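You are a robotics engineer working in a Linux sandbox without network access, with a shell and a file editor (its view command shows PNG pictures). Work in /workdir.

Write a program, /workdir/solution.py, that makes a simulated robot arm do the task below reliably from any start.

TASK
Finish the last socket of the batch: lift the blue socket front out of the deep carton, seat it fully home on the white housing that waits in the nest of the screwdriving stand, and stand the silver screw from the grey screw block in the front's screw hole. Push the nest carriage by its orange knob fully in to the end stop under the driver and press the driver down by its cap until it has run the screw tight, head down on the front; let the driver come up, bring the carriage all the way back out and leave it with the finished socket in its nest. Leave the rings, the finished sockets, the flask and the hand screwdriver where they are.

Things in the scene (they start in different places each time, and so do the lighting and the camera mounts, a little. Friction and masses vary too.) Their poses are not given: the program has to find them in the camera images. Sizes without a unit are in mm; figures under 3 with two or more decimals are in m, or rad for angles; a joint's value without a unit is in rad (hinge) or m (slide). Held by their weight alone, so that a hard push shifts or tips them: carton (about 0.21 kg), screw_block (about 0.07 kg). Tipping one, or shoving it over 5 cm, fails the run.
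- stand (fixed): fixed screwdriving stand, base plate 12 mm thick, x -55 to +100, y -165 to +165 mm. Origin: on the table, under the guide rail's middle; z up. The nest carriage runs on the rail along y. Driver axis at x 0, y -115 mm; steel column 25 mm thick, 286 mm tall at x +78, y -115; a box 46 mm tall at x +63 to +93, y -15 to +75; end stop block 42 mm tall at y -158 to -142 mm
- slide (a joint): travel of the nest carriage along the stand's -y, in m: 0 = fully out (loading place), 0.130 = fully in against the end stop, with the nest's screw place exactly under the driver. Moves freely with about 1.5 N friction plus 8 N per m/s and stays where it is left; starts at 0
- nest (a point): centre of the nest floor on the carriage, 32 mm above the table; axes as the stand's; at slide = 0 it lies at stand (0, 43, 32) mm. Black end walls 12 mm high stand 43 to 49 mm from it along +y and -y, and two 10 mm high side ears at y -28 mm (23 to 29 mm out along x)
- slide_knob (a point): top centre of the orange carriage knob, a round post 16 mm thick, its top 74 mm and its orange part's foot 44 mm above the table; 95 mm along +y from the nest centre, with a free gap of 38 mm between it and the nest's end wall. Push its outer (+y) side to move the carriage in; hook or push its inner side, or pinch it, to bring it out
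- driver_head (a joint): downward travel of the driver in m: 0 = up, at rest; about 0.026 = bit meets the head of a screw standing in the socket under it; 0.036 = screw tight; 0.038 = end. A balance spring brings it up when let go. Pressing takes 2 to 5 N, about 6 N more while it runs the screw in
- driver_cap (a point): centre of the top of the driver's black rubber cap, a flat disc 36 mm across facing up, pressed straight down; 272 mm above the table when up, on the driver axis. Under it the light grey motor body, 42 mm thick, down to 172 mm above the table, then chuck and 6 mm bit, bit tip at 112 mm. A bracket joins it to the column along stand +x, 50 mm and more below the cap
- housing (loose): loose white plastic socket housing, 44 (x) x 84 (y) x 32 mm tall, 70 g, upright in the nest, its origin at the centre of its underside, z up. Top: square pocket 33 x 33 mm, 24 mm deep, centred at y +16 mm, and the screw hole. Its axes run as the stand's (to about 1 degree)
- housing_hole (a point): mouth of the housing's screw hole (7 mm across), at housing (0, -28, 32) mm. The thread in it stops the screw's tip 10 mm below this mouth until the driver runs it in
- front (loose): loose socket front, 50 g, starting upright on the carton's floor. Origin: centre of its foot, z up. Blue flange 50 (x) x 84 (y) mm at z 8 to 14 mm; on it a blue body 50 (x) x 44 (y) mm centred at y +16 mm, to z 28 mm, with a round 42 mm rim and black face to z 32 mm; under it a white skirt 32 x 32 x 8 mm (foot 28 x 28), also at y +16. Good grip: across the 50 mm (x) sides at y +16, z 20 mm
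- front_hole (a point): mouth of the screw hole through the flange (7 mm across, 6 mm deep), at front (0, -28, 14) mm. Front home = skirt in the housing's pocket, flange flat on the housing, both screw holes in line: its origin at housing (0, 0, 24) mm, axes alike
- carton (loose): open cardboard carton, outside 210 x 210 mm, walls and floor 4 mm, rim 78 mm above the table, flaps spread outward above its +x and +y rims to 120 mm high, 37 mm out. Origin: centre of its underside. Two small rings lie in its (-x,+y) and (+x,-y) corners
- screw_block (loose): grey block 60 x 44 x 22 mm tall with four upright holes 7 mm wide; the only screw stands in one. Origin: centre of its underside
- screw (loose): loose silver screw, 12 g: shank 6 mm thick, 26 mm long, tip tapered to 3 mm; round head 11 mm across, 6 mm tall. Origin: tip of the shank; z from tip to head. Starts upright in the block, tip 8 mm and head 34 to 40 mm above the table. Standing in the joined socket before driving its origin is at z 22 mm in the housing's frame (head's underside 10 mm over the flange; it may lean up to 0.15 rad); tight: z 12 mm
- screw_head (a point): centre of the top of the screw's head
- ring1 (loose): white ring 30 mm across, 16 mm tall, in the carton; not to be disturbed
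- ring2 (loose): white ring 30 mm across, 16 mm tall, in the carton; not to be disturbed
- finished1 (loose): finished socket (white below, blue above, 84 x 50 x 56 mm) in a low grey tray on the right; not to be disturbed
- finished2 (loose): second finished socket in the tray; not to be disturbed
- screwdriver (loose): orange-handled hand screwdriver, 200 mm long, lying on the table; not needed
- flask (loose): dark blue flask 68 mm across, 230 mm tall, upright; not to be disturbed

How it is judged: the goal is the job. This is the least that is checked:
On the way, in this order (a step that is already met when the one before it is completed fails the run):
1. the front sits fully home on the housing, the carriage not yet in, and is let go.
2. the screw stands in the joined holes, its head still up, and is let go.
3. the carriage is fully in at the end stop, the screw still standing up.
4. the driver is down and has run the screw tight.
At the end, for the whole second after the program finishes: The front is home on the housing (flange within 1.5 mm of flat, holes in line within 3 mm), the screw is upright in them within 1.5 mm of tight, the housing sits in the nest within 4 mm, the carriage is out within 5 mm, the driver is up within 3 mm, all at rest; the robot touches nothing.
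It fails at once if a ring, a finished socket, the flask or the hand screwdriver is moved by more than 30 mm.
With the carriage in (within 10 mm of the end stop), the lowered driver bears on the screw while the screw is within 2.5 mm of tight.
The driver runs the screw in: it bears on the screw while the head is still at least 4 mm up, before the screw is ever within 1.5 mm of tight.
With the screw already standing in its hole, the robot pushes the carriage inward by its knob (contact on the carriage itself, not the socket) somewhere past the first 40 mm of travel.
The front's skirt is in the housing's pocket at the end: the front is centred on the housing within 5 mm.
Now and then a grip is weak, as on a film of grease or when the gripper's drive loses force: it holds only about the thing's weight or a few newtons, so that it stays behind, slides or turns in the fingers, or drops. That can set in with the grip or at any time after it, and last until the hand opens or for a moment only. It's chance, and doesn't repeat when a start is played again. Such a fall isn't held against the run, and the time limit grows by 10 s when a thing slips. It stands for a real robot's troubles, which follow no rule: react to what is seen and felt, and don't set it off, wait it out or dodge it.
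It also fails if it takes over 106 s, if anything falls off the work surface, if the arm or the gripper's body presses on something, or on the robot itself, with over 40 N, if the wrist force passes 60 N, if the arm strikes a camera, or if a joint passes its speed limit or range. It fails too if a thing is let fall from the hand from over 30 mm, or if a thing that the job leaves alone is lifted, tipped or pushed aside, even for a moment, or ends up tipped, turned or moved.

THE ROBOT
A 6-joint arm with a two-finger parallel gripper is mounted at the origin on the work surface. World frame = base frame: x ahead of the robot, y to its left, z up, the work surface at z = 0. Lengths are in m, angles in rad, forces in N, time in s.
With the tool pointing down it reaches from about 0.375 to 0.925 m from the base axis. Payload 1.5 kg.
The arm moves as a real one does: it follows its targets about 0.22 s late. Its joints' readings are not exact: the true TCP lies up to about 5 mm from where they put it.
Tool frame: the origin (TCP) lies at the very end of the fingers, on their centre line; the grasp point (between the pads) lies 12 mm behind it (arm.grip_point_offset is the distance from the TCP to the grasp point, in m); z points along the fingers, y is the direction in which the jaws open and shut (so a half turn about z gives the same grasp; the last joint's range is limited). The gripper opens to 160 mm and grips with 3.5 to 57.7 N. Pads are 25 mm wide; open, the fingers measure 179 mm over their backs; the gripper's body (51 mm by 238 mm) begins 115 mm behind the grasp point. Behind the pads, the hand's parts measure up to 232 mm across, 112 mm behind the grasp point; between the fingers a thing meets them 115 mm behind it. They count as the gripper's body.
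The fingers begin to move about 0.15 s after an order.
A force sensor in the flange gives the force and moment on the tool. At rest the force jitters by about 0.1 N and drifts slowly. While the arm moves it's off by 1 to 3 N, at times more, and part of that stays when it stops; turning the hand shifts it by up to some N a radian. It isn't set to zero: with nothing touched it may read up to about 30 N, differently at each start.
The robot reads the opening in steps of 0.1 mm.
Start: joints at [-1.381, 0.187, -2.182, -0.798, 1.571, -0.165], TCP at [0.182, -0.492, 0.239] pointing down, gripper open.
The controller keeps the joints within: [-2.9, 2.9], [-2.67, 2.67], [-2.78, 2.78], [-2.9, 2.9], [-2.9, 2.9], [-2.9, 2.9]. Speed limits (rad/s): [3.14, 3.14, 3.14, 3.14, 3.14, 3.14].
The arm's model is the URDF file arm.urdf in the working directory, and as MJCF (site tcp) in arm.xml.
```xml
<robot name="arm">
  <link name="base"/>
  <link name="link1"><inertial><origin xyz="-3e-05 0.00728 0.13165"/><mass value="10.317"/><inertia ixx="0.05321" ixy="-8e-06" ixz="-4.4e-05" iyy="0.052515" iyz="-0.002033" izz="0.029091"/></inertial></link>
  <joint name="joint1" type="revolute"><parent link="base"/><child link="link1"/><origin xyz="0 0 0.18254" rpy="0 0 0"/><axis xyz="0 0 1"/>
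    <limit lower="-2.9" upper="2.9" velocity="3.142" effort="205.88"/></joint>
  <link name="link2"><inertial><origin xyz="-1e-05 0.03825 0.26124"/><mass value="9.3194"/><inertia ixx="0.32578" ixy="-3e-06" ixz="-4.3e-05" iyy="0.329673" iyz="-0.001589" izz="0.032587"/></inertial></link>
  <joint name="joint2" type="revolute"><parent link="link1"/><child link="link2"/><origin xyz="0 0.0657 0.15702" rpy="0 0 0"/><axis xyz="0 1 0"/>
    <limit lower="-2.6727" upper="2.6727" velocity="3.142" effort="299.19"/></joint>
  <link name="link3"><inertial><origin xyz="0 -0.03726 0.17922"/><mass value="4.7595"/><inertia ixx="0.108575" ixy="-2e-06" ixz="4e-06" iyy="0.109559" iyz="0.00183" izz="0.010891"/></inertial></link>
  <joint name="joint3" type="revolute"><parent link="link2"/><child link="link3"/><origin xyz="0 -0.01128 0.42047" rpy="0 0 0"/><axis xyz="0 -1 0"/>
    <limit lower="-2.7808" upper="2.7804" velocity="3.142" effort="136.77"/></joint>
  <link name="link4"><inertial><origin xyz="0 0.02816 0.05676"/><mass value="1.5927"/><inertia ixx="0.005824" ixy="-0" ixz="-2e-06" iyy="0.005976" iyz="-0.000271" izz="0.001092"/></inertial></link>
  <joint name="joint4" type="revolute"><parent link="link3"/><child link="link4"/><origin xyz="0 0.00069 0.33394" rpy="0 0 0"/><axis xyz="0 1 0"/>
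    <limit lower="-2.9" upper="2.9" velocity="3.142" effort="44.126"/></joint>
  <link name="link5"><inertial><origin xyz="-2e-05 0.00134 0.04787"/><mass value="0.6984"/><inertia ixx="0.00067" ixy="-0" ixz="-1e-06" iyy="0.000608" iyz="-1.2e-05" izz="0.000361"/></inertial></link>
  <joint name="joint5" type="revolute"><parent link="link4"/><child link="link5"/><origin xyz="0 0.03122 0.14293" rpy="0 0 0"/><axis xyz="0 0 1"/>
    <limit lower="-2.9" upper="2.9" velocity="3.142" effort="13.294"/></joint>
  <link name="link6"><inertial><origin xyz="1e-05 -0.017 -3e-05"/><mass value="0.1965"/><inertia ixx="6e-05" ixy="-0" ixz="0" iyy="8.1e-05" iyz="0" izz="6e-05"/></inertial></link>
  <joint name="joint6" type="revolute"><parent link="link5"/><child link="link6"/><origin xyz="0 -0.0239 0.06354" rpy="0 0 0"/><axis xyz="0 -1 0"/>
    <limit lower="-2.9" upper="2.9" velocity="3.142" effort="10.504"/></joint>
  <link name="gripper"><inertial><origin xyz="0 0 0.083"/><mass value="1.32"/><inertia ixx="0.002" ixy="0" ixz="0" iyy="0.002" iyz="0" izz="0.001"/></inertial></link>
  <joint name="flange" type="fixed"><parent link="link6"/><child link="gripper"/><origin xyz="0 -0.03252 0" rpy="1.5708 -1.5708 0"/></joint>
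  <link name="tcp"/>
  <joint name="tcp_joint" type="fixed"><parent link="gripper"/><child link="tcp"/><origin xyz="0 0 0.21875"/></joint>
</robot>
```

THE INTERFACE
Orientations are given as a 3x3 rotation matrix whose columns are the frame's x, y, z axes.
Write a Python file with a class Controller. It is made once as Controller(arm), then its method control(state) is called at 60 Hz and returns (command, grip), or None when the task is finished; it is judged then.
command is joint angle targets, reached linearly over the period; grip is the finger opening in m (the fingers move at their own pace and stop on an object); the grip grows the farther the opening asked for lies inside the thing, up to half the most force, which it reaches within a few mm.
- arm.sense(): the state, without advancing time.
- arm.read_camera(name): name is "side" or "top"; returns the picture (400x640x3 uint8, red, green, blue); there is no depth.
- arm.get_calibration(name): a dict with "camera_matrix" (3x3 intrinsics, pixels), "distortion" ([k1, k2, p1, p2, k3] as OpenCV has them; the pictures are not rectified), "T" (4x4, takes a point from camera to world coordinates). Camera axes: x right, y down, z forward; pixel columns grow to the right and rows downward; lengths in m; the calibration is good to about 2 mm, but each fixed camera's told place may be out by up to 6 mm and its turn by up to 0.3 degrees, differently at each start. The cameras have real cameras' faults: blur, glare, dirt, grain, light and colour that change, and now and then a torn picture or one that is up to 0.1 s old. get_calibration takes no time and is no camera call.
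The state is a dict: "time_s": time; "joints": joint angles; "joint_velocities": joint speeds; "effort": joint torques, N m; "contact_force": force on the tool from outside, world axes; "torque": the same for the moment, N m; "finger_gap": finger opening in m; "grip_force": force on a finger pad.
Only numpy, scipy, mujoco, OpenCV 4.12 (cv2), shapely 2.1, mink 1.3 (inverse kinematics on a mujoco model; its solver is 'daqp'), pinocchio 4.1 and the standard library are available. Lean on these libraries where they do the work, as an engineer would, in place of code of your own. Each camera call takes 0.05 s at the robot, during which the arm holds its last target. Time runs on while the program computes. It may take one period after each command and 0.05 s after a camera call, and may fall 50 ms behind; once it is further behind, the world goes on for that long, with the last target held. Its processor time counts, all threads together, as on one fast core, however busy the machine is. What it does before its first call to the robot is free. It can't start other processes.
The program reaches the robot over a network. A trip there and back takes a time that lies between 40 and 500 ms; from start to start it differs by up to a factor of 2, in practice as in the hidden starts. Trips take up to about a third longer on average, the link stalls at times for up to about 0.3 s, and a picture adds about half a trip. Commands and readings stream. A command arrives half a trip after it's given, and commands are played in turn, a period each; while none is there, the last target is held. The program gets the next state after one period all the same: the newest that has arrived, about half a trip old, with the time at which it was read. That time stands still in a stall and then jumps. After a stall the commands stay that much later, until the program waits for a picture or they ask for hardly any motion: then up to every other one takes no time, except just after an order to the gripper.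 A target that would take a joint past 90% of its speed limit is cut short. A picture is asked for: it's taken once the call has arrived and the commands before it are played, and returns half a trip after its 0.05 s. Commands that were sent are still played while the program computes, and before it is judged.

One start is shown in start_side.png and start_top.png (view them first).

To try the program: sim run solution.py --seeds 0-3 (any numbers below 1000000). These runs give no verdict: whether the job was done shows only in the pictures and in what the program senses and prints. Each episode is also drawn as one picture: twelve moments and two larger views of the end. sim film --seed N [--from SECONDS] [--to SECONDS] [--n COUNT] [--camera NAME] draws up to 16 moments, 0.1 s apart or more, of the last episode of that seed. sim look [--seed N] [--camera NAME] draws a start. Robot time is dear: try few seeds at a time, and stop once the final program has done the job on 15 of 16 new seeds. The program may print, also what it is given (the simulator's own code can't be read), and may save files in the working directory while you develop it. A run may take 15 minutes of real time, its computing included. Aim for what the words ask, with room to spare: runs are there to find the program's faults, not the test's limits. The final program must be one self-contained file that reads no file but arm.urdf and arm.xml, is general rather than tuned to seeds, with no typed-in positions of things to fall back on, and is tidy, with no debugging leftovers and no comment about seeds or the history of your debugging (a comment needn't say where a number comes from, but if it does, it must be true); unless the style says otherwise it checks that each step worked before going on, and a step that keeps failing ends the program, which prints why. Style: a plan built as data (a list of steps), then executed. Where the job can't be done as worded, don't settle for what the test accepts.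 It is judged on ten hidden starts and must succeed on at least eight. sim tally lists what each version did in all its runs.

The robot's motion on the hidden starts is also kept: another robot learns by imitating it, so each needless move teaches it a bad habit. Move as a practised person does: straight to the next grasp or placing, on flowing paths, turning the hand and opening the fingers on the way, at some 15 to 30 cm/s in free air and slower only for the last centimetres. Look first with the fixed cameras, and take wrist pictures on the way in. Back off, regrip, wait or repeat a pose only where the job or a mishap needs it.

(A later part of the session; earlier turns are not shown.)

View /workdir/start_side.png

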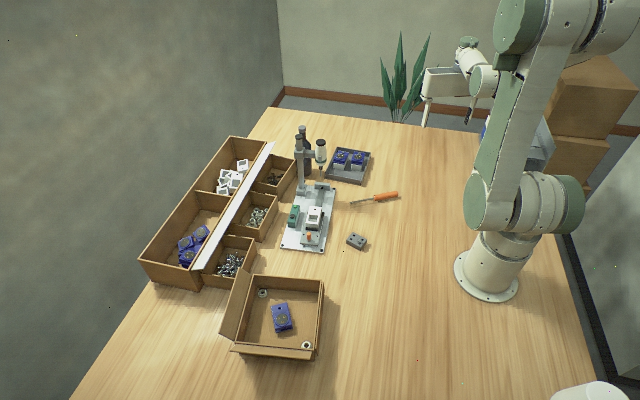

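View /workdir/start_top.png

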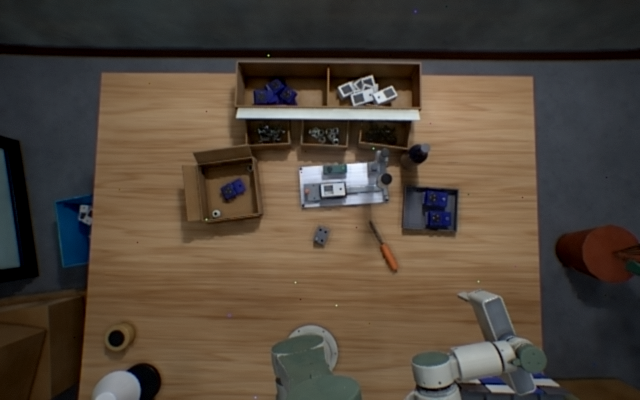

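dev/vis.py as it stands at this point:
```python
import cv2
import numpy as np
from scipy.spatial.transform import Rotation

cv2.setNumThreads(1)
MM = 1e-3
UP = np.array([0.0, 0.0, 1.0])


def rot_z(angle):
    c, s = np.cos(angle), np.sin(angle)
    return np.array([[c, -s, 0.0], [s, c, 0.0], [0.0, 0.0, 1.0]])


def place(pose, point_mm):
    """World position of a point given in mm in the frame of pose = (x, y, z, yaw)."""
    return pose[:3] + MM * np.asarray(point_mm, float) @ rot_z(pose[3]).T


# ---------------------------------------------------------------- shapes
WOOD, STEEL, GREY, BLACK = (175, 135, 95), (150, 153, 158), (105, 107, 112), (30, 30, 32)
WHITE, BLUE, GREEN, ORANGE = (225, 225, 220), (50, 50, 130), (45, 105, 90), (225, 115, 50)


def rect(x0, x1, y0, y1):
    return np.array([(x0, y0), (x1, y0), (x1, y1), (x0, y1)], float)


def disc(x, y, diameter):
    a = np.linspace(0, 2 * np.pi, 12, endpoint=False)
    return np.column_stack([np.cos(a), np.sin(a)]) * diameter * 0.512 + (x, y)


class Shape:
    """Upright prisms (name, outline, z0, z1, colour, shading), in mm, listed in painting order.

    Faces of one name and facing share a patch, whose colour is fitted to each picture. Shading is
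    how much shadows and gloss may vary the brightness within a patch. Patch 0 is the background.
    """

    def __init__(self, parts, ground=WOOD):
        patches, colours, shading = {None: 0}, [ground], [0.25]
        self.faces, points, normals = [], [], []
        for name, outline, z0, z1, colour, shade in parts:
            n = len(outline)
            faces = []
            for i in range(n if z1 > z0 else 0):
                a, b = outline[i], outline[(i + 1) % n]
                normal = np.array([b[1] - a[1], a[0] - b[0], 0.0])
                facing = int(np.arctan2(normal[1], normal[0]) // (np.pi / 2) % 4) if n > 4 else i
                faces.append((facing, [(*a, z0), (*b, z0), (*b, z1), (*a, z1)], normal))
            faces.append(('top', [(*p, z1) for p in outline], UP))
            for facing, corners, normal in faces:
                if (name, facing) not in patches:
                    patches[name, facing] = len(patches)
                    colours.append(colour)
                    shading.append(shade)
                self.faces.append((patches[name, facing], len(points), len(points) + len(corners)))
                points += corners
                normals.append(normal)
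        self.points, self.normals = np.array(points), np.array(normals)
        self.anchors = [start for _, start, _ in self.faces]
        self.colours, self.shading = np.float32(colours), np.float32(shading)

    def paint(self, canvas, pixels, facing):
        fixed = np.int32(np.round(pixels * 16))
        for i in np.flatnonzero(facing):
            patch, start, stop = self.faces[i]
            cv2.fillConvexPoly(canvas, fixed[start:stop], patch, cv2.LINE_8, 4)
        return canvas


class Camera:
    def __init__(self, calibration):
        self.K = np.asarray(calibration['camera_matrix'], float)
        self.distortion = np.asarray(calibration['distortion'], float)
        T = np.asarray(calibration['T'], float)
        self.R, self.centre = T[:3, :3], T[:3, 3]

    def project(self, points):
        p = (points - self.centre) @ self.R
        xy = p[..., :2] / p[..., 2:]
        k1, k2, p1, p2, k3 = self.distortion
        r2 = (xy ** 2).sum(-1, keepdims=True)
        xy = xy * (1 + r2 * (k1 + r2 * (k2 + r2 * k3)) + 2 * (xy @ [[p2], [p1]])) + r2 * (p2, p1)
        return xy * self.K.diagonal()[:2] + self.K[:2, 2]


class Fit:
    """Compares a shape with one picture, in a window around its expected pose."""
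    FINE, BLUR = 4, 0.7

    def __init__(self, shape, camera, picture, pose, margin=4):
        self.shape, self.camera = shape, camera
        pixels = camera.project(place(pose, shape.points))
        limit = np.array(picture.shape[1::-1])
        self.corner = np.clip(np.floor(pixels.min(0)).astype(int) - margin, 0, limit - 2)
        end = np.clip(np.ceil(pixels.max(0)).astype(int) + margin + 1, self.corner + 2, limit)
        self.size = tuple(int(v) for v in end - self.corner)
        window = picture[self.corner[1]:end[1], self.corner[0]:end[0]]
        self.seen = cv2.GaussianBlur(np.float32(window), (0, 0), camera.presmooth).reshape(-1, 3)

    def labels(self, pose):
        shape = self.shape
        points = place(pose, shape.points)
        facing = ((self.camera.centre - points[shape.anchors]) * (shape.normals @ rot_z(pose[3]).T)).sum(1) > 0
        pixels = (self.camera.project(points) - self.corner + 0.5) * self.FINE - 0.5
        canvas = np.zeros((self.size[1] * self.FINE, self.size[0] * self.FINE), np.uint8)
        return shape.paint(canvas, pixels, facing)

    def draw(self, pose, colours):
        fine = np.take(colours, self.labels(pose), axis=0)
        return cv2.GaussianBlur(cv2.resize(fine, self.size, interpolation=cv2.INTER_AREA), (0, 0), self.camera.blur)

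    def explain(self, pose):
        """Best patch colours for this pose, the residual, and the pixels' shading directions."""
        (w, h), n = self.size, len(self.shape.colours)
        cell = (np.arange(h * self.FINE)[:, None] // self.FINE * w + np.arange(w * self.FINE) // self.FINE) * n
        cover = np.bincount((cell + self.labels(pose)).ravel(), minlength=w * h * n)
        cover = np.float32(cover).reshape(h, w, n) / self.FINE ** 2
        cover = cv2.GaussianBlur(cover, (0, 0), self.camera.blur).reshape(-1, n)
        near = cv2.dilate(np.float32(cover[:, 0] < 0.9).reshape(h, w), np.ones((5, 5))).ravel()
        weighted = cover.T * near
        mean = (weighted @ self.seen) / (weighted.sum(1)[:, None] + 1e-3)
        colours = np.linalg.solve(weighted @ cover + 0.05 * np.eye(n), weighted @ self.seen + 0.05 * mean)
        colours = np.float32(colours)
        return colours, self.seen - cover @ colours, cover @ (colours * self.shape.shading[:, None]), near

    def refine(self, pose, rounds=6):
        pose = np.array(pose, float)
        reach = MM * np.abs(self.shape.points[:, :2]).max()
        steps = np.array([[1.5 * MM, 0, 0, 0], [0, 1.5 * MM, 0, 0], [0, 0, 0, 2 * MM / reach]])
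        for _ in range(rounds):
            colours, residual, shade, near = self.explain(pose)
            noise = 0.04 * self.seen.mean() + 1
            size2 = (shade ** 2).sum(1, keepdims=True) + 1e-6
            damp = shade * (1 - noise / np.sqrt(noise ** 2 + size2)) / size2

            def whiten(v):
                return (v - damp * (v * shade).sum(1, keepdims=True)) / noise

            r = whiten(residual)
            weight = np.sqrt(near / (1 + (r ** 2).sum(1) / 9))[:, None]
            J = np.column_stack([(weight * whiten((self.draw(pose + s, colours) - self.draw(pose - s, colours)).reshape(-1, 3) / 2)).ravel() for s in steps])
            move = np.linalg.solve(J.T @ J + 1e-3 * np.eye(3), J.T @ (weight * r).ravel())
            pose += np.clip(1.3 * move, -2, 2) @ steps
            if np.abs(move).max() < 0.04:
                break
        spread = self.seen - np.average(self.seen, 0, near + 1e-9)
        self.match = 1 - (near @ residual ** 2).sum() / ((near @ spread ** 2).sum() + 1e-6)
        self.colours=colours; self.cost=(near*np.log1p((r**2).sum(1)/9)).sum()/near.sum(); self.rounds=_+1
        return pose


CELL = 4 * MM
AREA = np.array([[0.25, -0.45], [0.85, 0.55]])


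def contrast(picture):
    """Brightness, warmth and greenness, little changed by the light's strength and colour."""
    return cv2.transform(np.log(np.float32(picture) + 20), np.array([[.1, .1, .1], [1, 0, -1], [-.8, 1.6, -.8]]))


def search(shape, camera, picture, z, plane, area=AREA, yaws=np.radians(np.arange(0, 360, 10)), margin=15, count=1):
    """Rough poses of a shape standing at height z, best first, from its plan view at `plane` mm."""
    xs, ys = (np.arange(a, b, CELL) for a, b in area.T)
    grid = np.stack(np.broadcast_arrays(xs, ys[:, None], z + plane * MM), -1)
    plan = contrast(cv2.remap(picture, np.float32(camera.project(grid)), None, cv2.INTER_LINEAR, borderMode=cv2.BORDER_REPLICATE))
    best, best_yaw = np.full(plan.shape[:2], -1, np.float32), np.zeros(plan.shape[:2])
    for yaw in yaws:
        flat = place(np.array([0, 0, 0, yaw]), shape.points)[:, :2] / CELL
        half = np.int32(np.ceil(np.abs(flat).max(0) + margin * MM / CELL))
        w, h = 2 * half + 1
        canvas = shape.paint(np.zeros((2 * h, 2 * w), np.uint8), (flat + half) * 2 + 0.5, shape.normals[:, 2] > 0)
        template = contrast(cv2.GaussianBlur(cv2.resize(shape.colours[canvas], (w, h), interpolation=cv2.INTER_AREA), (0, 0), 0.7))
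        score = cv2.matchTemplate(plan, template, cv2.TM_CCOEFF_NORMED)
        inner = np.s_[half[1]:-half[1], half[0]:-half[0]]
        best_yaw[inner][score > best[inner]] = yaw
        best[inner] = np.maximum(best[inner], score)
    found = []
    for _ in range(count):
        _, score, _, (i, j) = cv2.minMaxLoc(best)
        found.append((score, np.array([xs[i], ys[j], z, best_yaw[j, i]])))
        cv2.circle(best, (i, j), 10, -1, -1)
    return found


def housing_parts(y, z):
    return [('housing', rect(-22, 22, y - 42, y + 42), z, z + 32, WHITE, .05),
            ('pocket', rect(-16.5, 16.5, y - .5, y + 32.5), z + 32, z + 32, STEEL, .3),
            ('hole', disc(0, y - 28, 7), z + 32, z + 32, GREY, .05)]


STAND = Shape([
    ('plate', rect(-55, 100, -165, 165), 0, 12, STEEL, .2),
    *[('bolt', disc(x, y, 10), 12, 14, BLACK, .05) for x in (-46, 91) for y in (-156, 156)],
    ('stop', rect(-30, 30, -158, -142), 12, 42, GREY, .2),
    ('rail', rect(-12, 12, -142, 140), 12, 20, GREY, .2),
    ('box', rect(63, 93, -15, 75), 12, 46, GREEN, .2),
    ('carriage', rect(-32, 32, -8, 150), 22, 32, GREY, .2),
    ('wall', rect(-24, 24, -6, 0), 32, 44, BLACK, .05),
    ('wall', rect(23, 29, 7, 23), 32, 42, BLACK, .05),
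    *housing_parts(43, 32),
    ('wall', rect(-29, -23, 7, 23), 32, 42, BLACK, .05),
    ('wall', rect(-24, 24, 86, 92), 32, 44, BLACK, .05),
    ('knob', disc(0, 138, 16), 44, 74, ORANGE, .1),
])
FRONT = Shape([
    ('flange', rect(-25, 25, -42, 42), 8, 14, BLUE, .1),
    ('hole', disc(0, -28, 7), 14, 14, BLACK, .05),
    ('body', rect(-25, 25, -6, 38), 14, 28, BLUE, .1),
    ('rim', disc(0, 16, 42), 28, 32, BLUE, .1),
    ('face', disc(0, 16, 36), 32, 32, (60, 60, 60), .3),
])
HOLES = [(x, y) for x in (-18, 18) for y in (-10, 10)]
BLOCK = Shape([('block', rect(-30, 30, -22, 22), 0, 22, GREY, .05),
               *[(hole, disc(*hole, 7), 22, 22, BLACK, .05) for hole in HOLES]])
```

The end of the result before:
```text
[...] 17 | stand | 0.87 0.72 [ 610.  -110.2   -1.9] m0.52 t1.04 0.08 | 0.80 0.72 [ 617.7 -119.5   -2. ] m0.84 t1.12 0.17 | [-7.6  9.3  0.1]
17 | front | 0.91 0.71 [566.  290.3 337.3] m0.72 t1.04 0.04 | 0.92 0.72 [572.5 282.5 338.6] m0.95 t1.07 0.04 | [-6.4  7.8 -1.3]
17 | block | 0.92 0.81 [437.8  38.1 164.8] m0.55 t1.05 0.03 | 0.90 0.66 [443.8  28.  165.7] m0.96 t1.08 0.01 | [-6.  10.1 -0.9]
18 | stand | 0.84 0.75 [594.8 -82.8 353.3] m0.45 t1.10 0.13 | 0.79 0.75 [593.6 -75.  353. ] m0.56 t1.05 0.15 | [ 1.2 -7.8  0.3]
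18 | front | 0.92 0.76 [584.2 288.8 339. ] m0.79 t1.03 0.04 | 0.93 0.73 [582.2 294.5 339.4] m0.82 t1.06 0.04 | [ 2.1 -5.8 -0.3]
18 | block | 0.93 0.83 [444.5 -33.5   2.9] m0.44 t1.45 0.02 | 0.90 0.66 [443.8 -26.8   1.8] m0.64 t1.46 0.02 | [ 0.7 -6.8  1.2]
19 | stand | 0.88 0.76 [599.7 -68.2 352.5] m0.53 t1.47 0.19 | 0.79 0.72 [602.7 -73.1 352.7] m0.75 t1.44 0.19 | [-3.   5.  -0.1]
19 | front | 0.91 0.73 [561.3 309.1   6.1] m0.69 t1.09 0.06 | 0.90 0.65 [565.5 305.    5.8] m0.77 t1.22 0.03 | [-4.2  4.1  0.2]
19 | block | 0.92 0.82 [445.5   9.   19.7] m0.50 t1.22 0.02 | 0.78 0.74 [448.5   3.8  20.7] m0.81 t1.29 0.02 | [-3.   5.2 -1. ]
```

```bash
cd /workdir; cat > dev/t2.py <<'E'
import sys,pickle,time; sys.path.insert(0,'dev')
from vis import *
res=pickle.load(open('/tmp/res.pkl','rb'))
D=[pickle.load(open(f'data/g{i}.pkl','rb')) for i in range(20)]
def avg(nm,n,z,ext,sc):
    acc=[]
    xs=np.arange(ext[0],ext[1],1/sc);ys=np.arange(ext[2],ext[3],1/sc)
    g=np.stack(np.broadcast_arrays(xs[::-1,None],ys[::-1][None],z),-1)
    for i,d in enumerate(D):
        p=res[i,nm,n].copy()
        if nm=='block': p[3]=(p[3]+np.pi/2)%np.pi-np.pi/2
        im=np.mean(d[n],0).astype(np.float32)
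        a=cv2.remap(im,np.float32(Camera(d['cal'][n]).project(place(p,g))),None,cv2.INTER_CUBIC)
        acc.append(a/a.mean()*120)
    a=np.clip(np.mean(acc,0),0,255).astype(np.uint8)[...,::-1].copy()
    for x in range(ext[0],ext[1],10):
        for y in range(ext[2],ext[3],10):
            cv2.circle(a,(int((ext[3]-y)*sc-1),int((ext[1]-x)*sc-1)),2 if x%50==0 and y%50==0 else 0,(0,0,255),-1)
    return a
e=(-80,120,-190,190)
cv2.imwrite('/tmp/a.png',np.vstack([np.hstack([avg('stand',n,z,e,2.5) for n in ('top','side')]) for z in (12,32,64)]))
cv2.imwrite('/tmp/b.png',np.vstack([np.hstack([avg(nm,n,z,(-50,50,-50,50),4) for nm,z in (('block',22),('block',40),('front',14),('front',32))]) for n in ('top','side')]))
rows=[]
for i in (0,3,12):
  d=D[i];row=[]
  for n in ('top','side'):
    c=Camera(d['cal'][n]); c.presmooth,c.blur=(.4,1.) if n=='top' else (.8,.8)
    for nm,sh in (('block',BLOCK),('front',FRONT)):
        p=res[i,nm,n];f=Fit(sh,c,np.mean(d[n],0),p);f.refine(p)
        for a in (f.seen.reshape(f.size[1],f.size[0],3),f.draw(p,f.colours)):
            row.append(cv2.resize(np.clip(a,0,255).astype(np.uint8)[...,::-1],(220,220),interpolation=cv2.INTER_NEAREST))
  rows.append(np.hstack(row))
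cv2.imwrite('/tmp/c.png',np.vstack(rows))
E
python dev/t2.py
```

View /tmp/a.png

View /tmp/b.png

View /tmp/c.png

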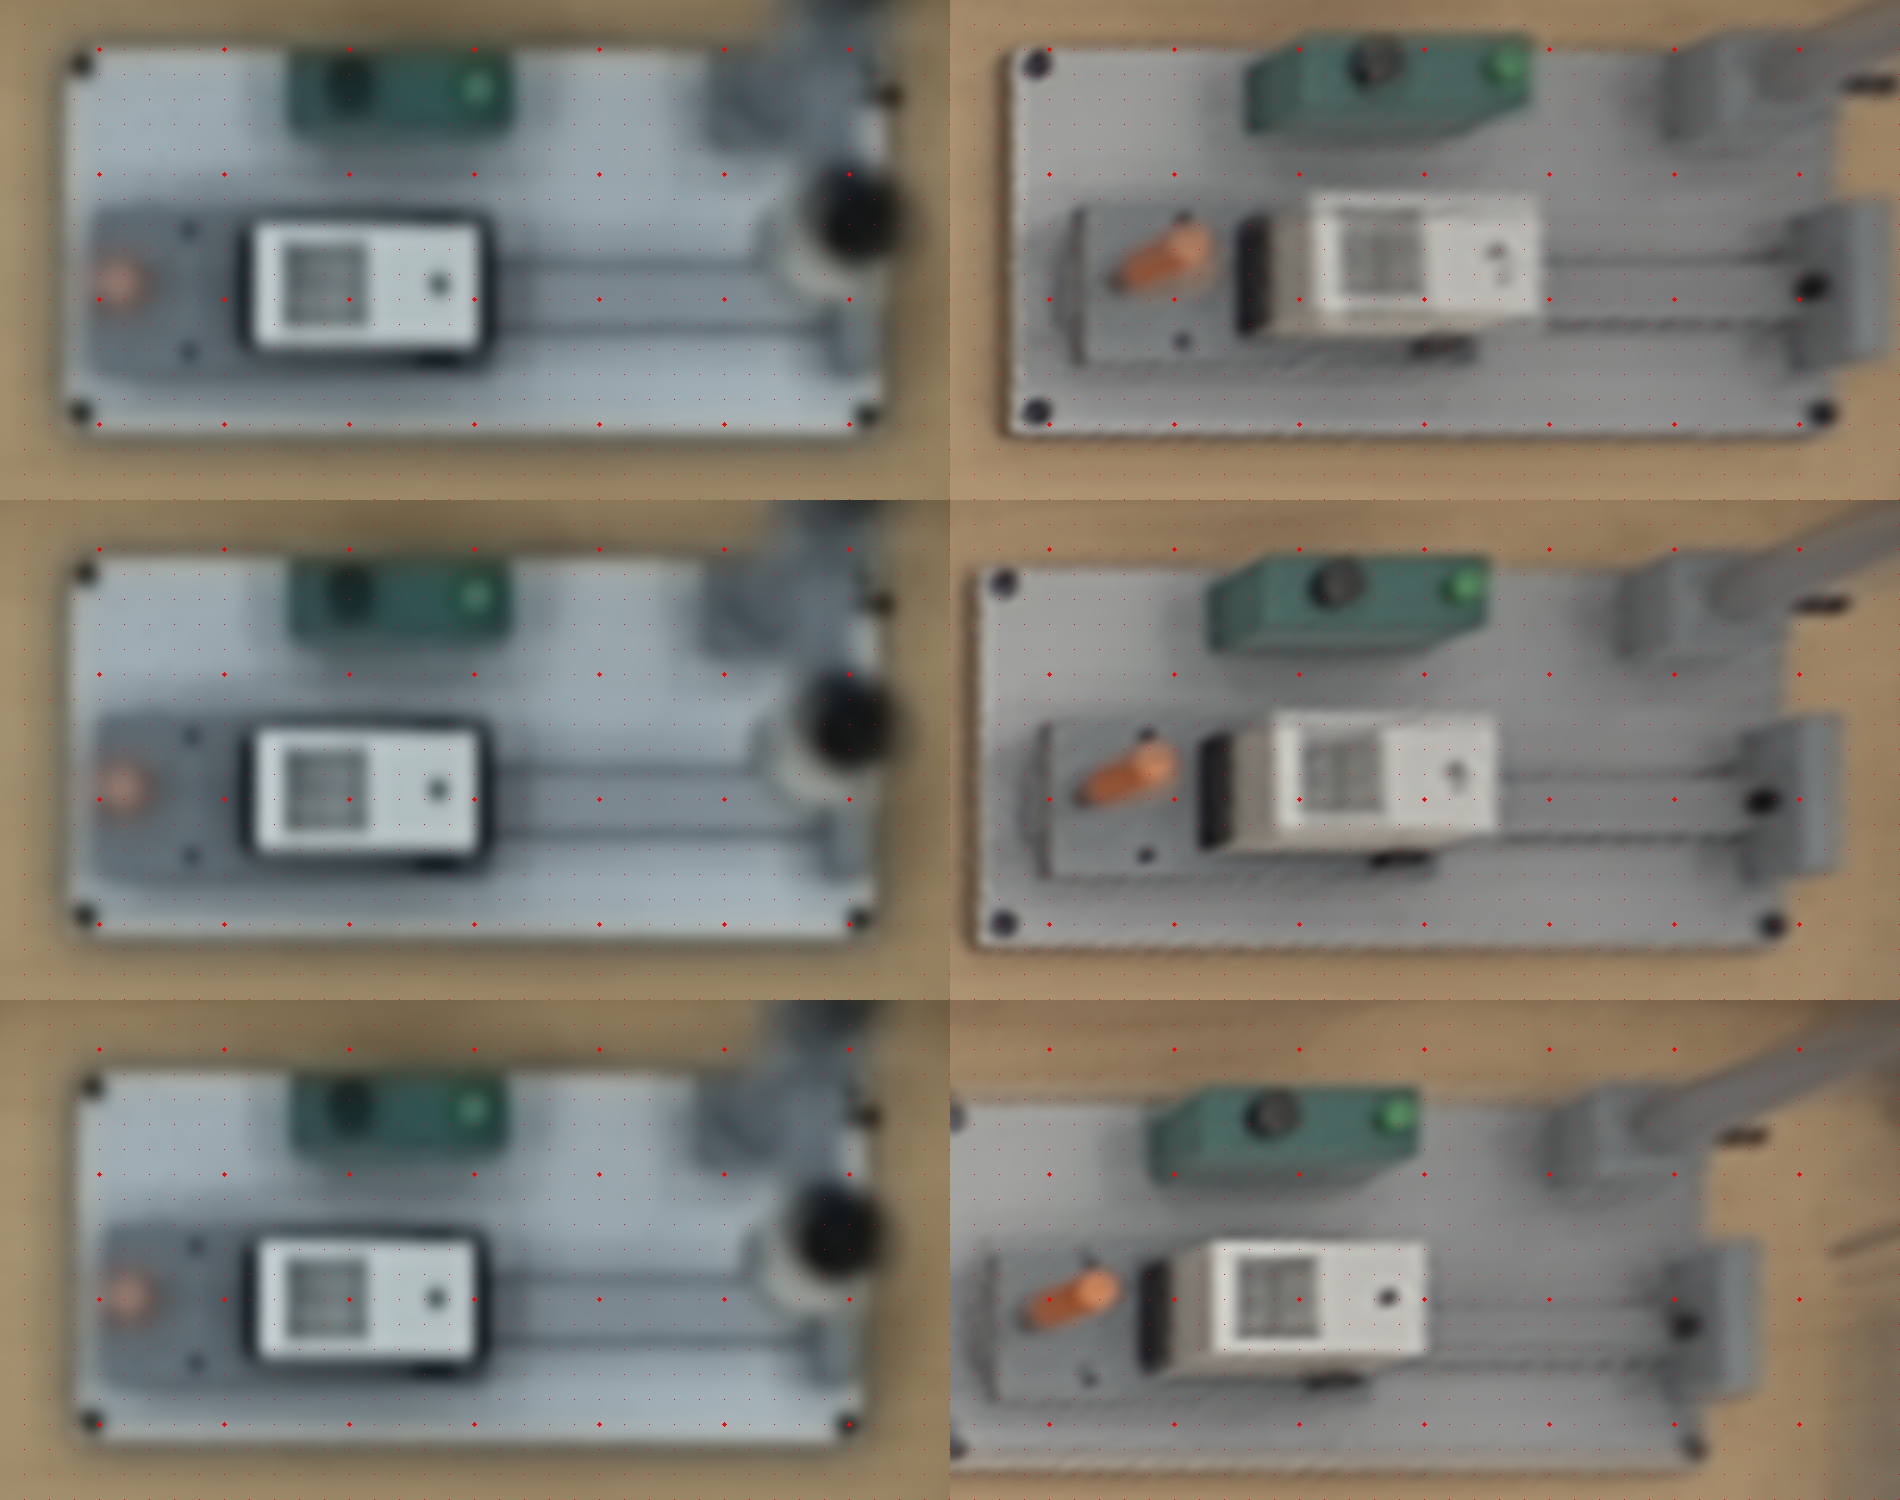

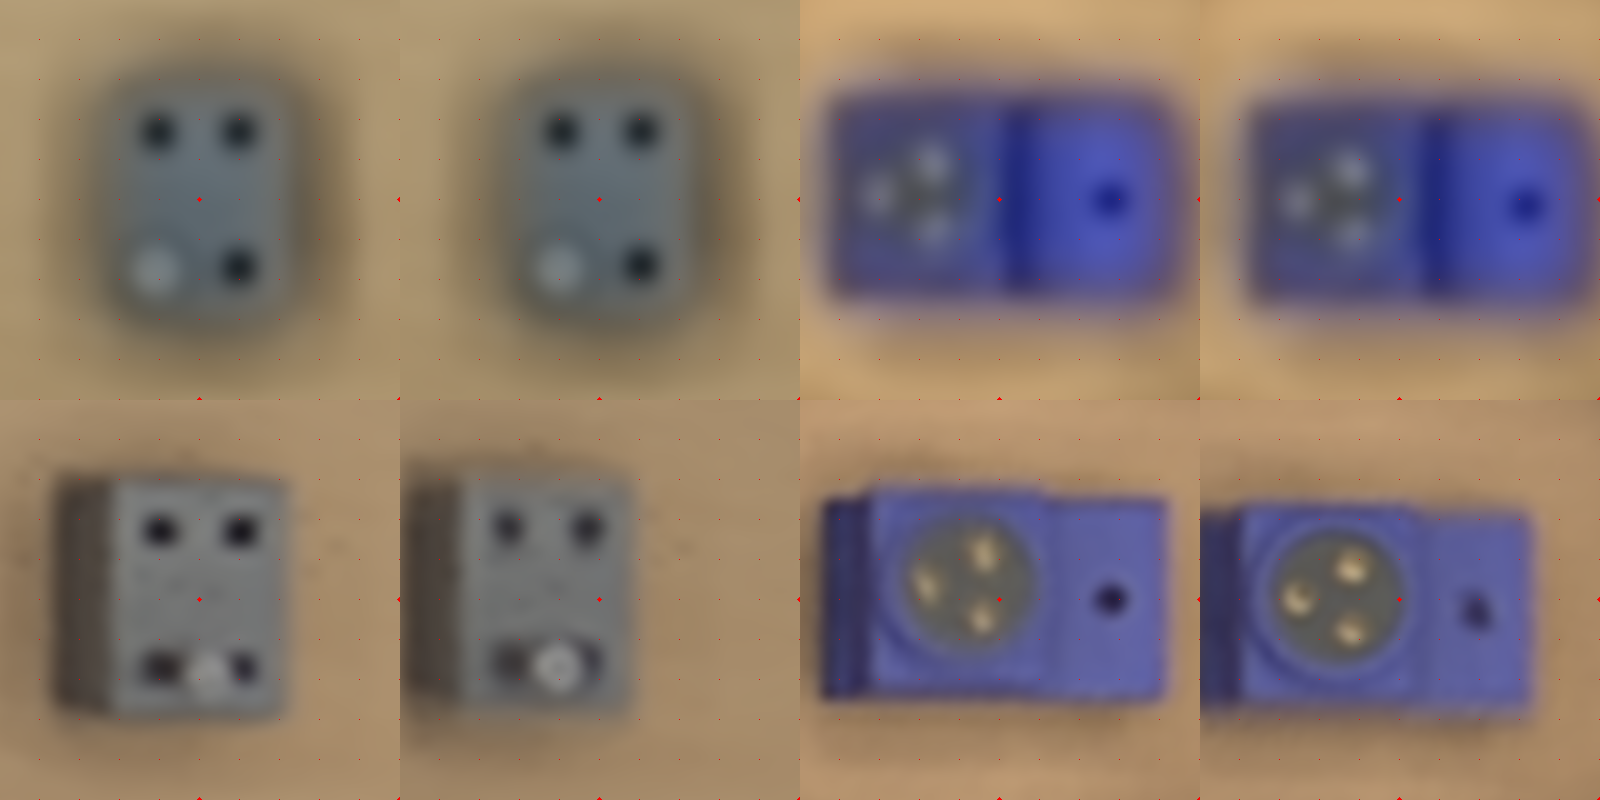

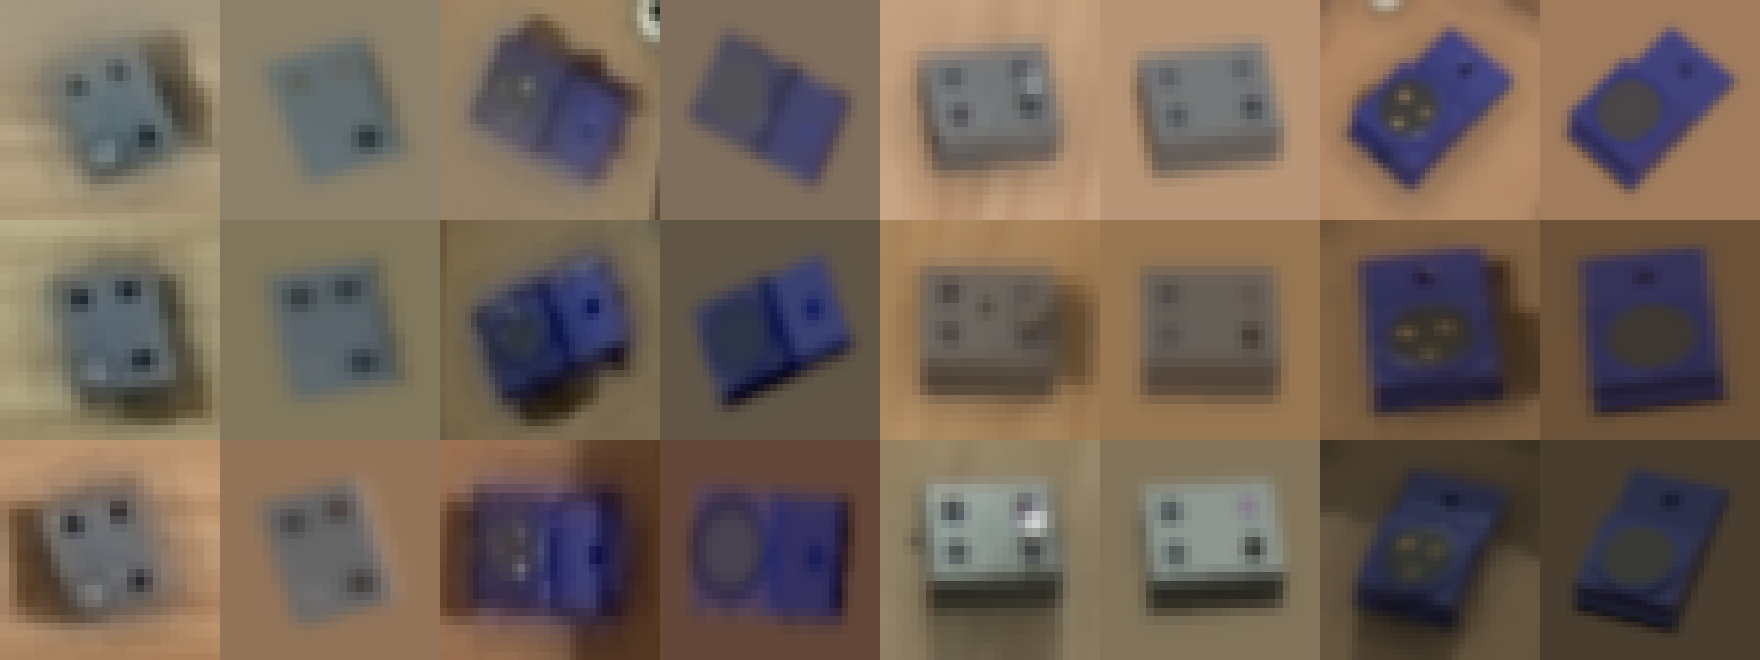

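```bash
cd /workdir; cat > dev/t3.py <<'E'
import pickle,cv2,numpy as np
out=[]
for i in range(20):
    d=pickle.load(open(f'data/g{i}.pkl','rb'))
    for n in ('top','side'):
        g=[np.log(cv2.GaussianBlur(np.float32(a).mean(2),(0,0),1)+10) for a in d[n]]
        g=[a-cv2.GaussianBlur(a,(0,0),4) for a in g]
        m=np.median(g,0)
        e=[np.abs(a-m).mean(1).max()/np.abs(m).mean() for a in g]
        if max(e)>.45: print(i,n,np.round(e,2)); out.append((max(e),d[n][int(np.argmax(e))]))
out.sort(key=lambda x:-x[0])
cv2.imwrite('/tmp/a.png',np.vstack([np.hstack([o[1] for o in out[k:k+2]]) for k in (0,2)])[...,::-1])
E
python dev/t3.py
```

View /tmp/a.png

```text
4 side [0.7  0.57 0.54]
6 top [0.59 0.46 0.54]
8 top [0.48 0.13 0.14]
9 top [0.59 0.77 0.6 ]
11 top [0.13 1.32 0.17]
11 side [0.17 0.68 0.25]
13 top [0.54 0.6  0.58]
16 top [0.44 0.66 0.56]
17 side [0.42 0.35 0.47]
```

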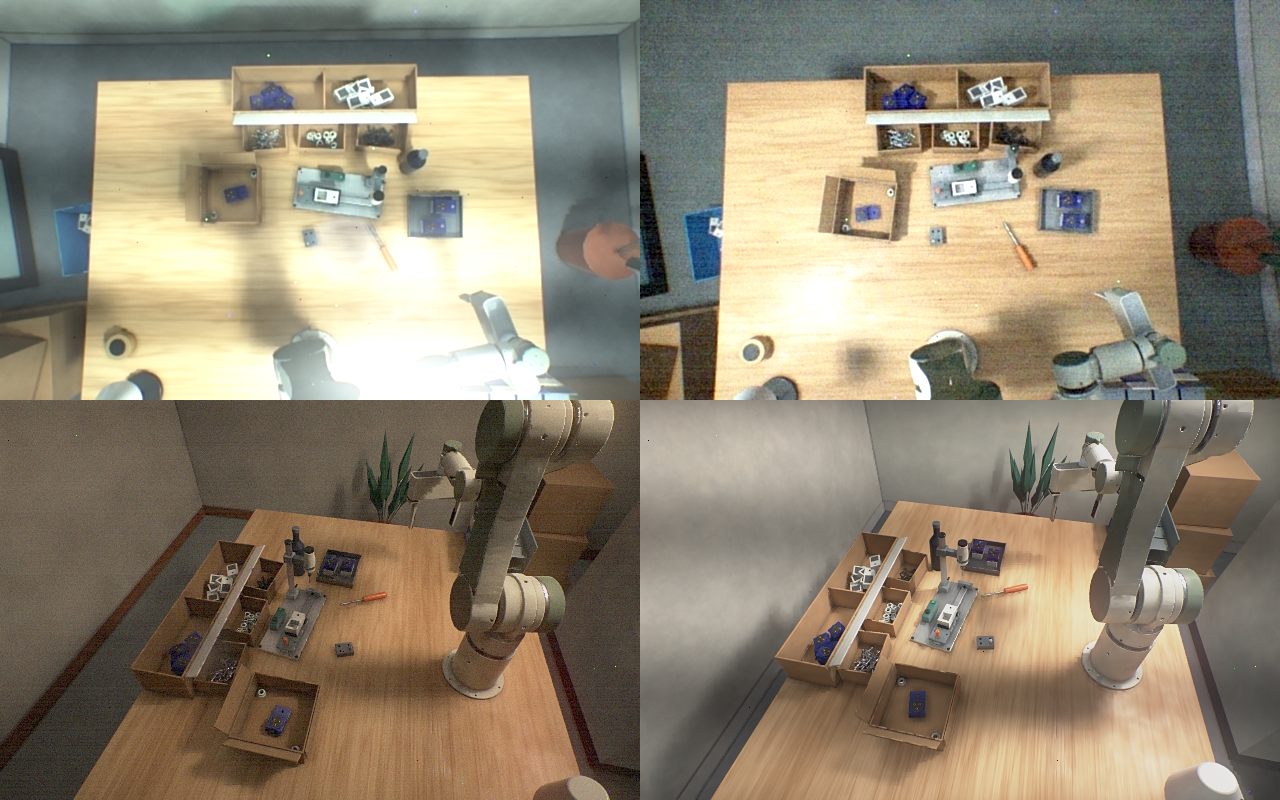

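```bash
cd /workdir; python - <<'E'
s=open('dev/vis.py').read()
a=s.index('class Fit:'); 
s=s[:a]+'''YCC = np.float32([[.299, .587, .114], [-.169, -.331, .5], [.5, -.419, -.081]])
P=dict(noise=.03,chroma=2.,robust=9.)

def blur(image, sigma):
    return cv2.GaussianBlur(image, (0, 0), sigma, borderType=cv2.BORDER_REPLICATE)


class Fit:
    """Compares a shape with one picture, in a window around its expected pose."""
    FINE = 4

    def __init__(self, shape, camera, picture, pose, margin=5):
        self.shape, self.camera = shape, camera
        pixels = camera.project(place(pose, shape.points))
        limit = np.array(picture.shape[1::-1])
        self.corner = np.clip(np.floor(pixels.min(0)).astype(int) - margin, 0, limit - 2)
        end = np.clip(np.ceil(pixels.max(0)).astype(int) + margin + 1, self.corner + 2, limit)
        self.size = w, h = tuple(int(v) for v in end - self.corner)
        window = blur(np.float32(picture[self.corner[1]:end[1], self.corner[0]:end[0]]), camera.smooth)
        self.seen = window.reshape(-1, 3) @ YCC.T
        self.seen *= np.float32([1, P['chroma'], P['chroma']]) / (P['noise'] * self.seen[:, 0].mean() + 1)
        self.cell = np.arange(h * self.FINE)[:, None] // self.FINE * w + np.arange(w * self.FINE) // self.FINE

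    def labels(self, pose):
        shape = self.shape
        points = place(pose, shape.points)
        facing = ((self.camera.centre - points[shape.anchors]) * (shape.normals @ rot_z(pose[3]).T)).sum(1) > 0
        pixels = (self.camera.project(points) - self.corner + 0.5) * self.FINE - 0.5
        return shape.paint(np.zeros(self.cell.shape, np.uint8), pixels, facing)

    def draw(self, pose, colours):
        sharp = cv2.resize(np.take(colours, self.labels(pose), axis=0), self.size, interpolation=cv2.INTER_AREA)
        return np.dstack([blur(sharp[..., 0], self.camera.luma_blur),
                          blur(sharp[..., 1:], self.camera.chroma_blur)]).reshape(-1, 3)

    def explain(self, pose):
        """Fits the patch colours for a pose and keeps what is left unexplained."""
        (w, h), n = self.size, len(self.shape.colours)
        cover = np.bincount((self.cell * n + self.labels(pose)).ravel(), minlength=w * h * n).reshape(h, w, n)
        shown = np.flatnonzero(cover.any((0, 1)) | (np.arange(n) == 0))
        cover = np.float32(cover[..., shown]) / self.FINE ** 2
        if not hasattr(self, 'near'):
            self.near = cv2.dilate(np.float32(cover[..., 0] < 0.9), np.ones((7, 7))).ravel() + 1e-6
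        self.colours = np.zeros((n, 3), np.float32)
        self.residual, self.shade = np.empty_like(self.seen), np.empty_like(self.seen)
        for channels, sigma, prior in ((np.s_[:1], self.camera.luma_blur, 0.02), (np.s_[1:], self.camera.chroma_blur, 0.1)):
            A = blur(cover, sigma).reshape(w * h, -1)
            weighted = A.T * self.near
            total = weighted @ self.seen[:, channels]
            mean = total / weighted.sum(1)[:, None]
            colours = np.linalg.solve(weighted @ A + prior * np.eye(len(shown)), total + prior * mean)
            self.colours[shown, channels] = colours
            self.residual[:, channels] = self.seen[:, channels] - A @ self.colours[shown, channels]
            self.shade[:, channels] = A @ (self.colours[shown, channels] * self.shape.shading[shown, None])
        self.misfit = (self.whiten(self.residual) ** 2).sum(1) / P['robust']
        return self.near @ np.log1p(self.misfit)

    def whiten(self, difference):
        """Plays down the part of a colour difference that a shadow could have caused."""
        size2 = (self.shade ** 2).sum(1, keepdims=True) + 1e-6
        along = (difference * self.shade).sum(1, keepdims=True) / size2
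        return difference - self.shade * along * (1 - 1 / np.sqrt(1 + size2))

    def refine(self, pose, rounds=8):
        pose = np.array(pose, float)
        reach = MM * np.abs(self.shape.points[:, :2]).max()
        steps = np.array([[1.5 * MM, 0, 0, 0], [0, 1.5 * MM, 0, 0], [0, 0, 0, 2 * MM / reach]])
        for _ in range(rounds):
            self.cost = self.explain(pose)
            weight = np.sqrt(self.near / (1 + self.misfit))[:, None]
            slopes = [(self.draw(pose + s, self.colours) - self.draw(pose - s, self.colours)) / 2 for s in steps]
            J = np.column_stack([(weight * self.whiten(slope)).ravel() for slope in slopes])
            move = np.linalg.solve(J.T @ J + 1e-3 * np.eye(3), J.T @ (weight * self.whiten(self.residual)).ravel())
            pose += np.clip(1.3 * move, -2, 2) @ steps
            if np.abs(move).max() < 0.05:
                break
        spread = self.seen - np.average(self.seen, 0, self.near)
        self.match = 1 - (self.near @ self.residual ** 2).sum() / ((self.near @ spread ** 2).sum() + 1e-6)
        return pose


AREA = np.array([[0.25, -0.45], [0.85, 0.55]])


def contrast(picture):
    """Brightness, warmth and greenness, little changed by the light's strength and colour."""
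    return cv2.transform(np.log(np.float32(picture) + 20), np.array([[.1, .1, .1], [1, 0, -1], [-.8, 1.6, -.8]]))


def search(shape, camera, picture, z, plane, cell, area=AREA, yaws=np.radians(np.arange(0, 360, 15)), margin=15, count=1):
    """Rough poses of a shape standing at height z, best first, from its plan view at `plane` mm."""
    xs, ys = (np.arange(a, b, cell) for a, b in area.T)
    grid = np.stack(np.broadcast_arrays(xs, ys[:, None], z + plane * MM), -1)
    plan = contrast(cv2.remap(blur(picture,cell*100), np.float32(camera.project(grid)), None, cv2.INTER_LINEAR, borderMode=cv2.BORDER_REPLICATE))
    best, best_yaw = np.full(plan.shape[:2], -1, np.float32), np.zeros(plan.shape[:2])
    for yaw in yaws:
        flat = place(np.array([0, 0, 0, yaw]), shape.points)[:, :2] / cell
        half = np.int32(np.ceil(np.abs(flat).max(0) + margin * MM / cell))
        w, h = 2 * half + 1
        canvas = shape.paint(np.zeros((4 * h, 4 * w), np.uint8), (flat + half) * 4 + 1.5, shape.normals[:, 2] > 0)
        template = contrast(blur(cv2.resize(shape.colours[canvas], (w, h), interpolation=cv2.INTER_AREA), 0.5))
        score = cv2.matchTemplate(plan, template, cv2.TM_CCOEFF_NORMED)
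        inner = np.s_[half[1]:-half[1], half[0]:-half[0]]
        best_yaw[inner][score > best[inner]] = yaw
        best[inner] = np.maximum(best[inner], score)
    found = []
    for _ in range(count):
        _, score, _, (i, j) = cv2.minMaxLoc(best)
        found.append((score, np.array([xs[i], ys[j], z, best_yaw[j, i]])))
        cv2.circle(best, (i, j), int(.04/cell), -1, -1)
    return found


def nest_parts():
    return [('wall', rect(-24, 24, -6, 0), 32, 44, BLACK, .05),
            ('wall', rect(23, 29, 3, 27), 32, 42, BLACK, .05),
            ('housing', rect(-22, 22, 1, 85), 32, 64, WHITE, .05),
            ('pocket', rect(-16.5, 16.5, 42.5, 75.5), 64, 64, STEEL, .3),
            ('hole', disc(0, 15, 7), 64, 64, GREY, .05),
            ('wall', rect(-29, -23, 3, 27), 32, 42, BLACK, .05),
            ('wall', rect(-24, 24, 86, 92), 32, 44, BLACK, .05)]


STAND = Shape([
    ('plate', rect(-55, 100, -165, 165), 0, 12, STEEL, .2),
    *[('bolt', disc(x, y, 11), 12, 14, BLACK, .05) for x in (-46, 93) for y in (-157, 157)],
    ('stop', rect(-30, 30, -158, -142), 12, 42, GREY, .2),
    ('rail', rect(-12, 12, -142, 140), 12, 20, GREY, .2),
    ('foot', rect(58, 98, -135, -95), 12, 36, GREY, .3),
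    ('column', disc(78, -115, 25), 36, 286, GREY, .4),
    ('box', rect(63, 93, -15, 75), 12, 46, GREEN, .3),
    ('carriage', rect(-32, 32, -8, 150), 22, 32, GREY, .2),
    *nest_parts(),
    ('knob', disc(0, 138, 16), 44, 74, ORANGE, .1),
    ('motor', disc(0, -115, 42), 172, 262, WHITE, .3),
    ('cap', disc(0, -115, 36), 262, 272, BLACK, .1),
])
HOUSING = Shape([('carriage', rect(-32, 32, -8, 100), 32, 32, GREY, .2),*nest_parts()])
FRONT = Shape([
    ('flange', rect(-25, 25, -42, 42), 8, 14, BLUE, .1),
    ('hole', disc(0, -28, 7), 14, 14, BLACK, .05),
    ('body', rect(-25, 25, -6, 38), 14, 28, BLUE, .1),
    ('rim', disc(0, 16, 42), 28, 32, BLUE, .1),
    ('face', disc(0, 16, 33), 32, 32, (60, 60, 60), .2),
    *[('pin', disc(x, y, 5), 32, 32, (170, 150, 100), .2) for x, y in ((-8, 12), (8, 12), (0, 25))],
])
HOLES = [(x, y) for x in (-17, 17) for y in (-10, 10)]
BLOCK_PARTS = [('block', rect(-30, 30, -22, 22), 0, 22, GREY, .03), *[('hole', disc(*hole, 7), 22, 22, BLACK, .05) for hole in HOLES]]
BLOCK = Shape(BLOCK_PARTS)
BLOCKS = [Shape(BLOCK_PARTS+[('shank', disc(*h, 6), 22, 34, STEEL, .2),('head', disc(*h, 11), 34, 40, STEEL, .2)]) for h in HOLES]
def cameras(cal):
    c={n:Camera(cal[n]) for n in ('top','side')}
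    c['top'].smooth,c['top'].luma_blur,c['top'].chroma_blur=.4,1.1,2.
    c['side'].smooth,c['side'].luma_blur,c['side'].chroma_blur=.7,.7,1.
    return c
'''
open('dev/vis.py','w').write(s)
E
cat > dev/t4.py <<'E'
import sys,pickle,time; sys.path.insert(0,'dev')
from vis import *
np.set_printoptions(precision=2,suppress=True,linewidth=200)
res=pickle.load(open('/tmp/res.pkl','rb'))
D=[pickle.load(open(f'data/g{i}.pkl','rb')) for i in range(20)]
for n,sig in (('top',(.7,.9,1.1,1.3,1.6,2,2.4,2.8)),('side',(.5,.6,.7,.8,1,1.3,1.6,2))):
  for i in range(0,20,2):
    c=cameras(D[i]['cal'])[n];o=[]
    for s in sig:
        c.luma_blur=c.chroma_blur=s; e=0
        for nm,sh in (('front',FRONT),('stand',HOUSING)):
            p=res[i,nm,n];f=Fit(sh,c,np.mean(D[i][n],0),p);f.explain(p); e=e+f.near@np.minimum(f.residual**2,30)
        o.append([e[0],e[1]+e[2]])
    o=np.array(o);print(n,i,*(o/o.min(0)).T)
E
python dev/t4.py
```

```text
top 0 [1.   1.02 1.06 1.1  1.17 1.24 1.27 1.29] [3.52 2.84 2.29 1.86 1.41 1.1  1.   1.05]
top 2 [1.   1.   1.03 1.07 1.14 1.24 1.32 1.4 ] [3.09 2.42 1.92 1.55 1.2  1.   1.   1.14]
top 4 [1.   1.02 1.07 1.13 1.21 1.27 1.3  1.33] [7.26 5.55 4.15 3.08 1.98 1.22 1.   1.19]
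top 6 [1.   1.04 1.11 1.2  1.31 1.4  1.44 1.47] [6.81 5.24 3.95 2.93 1.89 1.19 1.   1.17]
top 8 [1.   1.04 1.09 1.14 1.21 1.25 1.26 1.25] [5.56 4.34 3.27 2.4  1.54 1.03 1.   1.34]
top 10 [1.   1.05 1.14 1.22 1.31 1.38 1.41 1.44] [7.44 5.54 3.98 2.81 1.7  1.05 1.   1.37]
top 12 [1.01 1.   1.   1.02 1.04 1.06 1.07 1.07] [4.19 3.34 2.63 2.07 1.48 1.08 1.   1.17]
top 14 [1.   1.   1.03 1.05 1.07 1.08 1.09 1.1 ] [4.2  3.28 2.56 2.01 1.45 1.09 1.   1.11]
top 16 [1.   1.   1.03 1.06 1.09 1.12 1.13 1.16] [4.26 3.39 2.65 2.06 1.45 1.06 1.   1.19]
top 18 [1.01 1.   1.04 1.11 1.22 1.33 1.39 1.44] [8.17 6.2  4.57 3.31 2.02 1.18 1.   1.25]
side 0 [1.13 1.03 1.   1.01 1.09 1.29 1.54 1.89] [1.7  1.38 1.19 1.08 1.   1.16 1.53 2.18]
side 2 [1.24 1.12 1.05 1.01 1.   1.07 1.2  1.4 ] [1.66 1.35 1.17 1.06 1.   1.18 1.58 2.25]
side 4 [1.15 1.07 1.03 1.01 1.   1.04 1.08 1.1 ] [1.48 1.31 1.2  1.12 1.03 1.   1.09 1.31]
side 6 [1.09 1.04 1.01 1.   1.01 1.07 1.12 1.15] [1.56 1.33 1.18 1.08 1.   1.06 1.26 1.64]
side 8 [1.09 1.04 1.01 1.   1.02 1.07 1.11 1.14] [1.66 1.39 1.22 1.11 1.   1.04 1.26 1.68]
side 10 [1.04 1.   1.   1.02 1.09 1.24 1.41 1.6 ] [1.26 1.14 1.08 1.03 1.   1.04 1.14 1.33]
side 12 [1.08 1.04 1.02 1.01 1.   1.   1.01 1.05] [1.53 1.31 1.17 1.08 1.   1.04 1.22 1.54]
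side 14 [1.28 1.22 1.17 1.14 1.1  1.08 1.05 1.  ] [1.38 1.23 1.13 1.07 1.   1.01 1.1  1.3 ]
side 16 [1.17 1.13 1.09 1.06 1.02 1.   1.01 1.03] [1.7  1.41 1.23 1.11 1.   1.05 1.3  1.76]
side 18 [1.15 1.08 1.03 1.01 1.   1.01 1.03 1.06] [1.52 1.3  1.17 1.08 1.   1.06 1.25 1.63]
```

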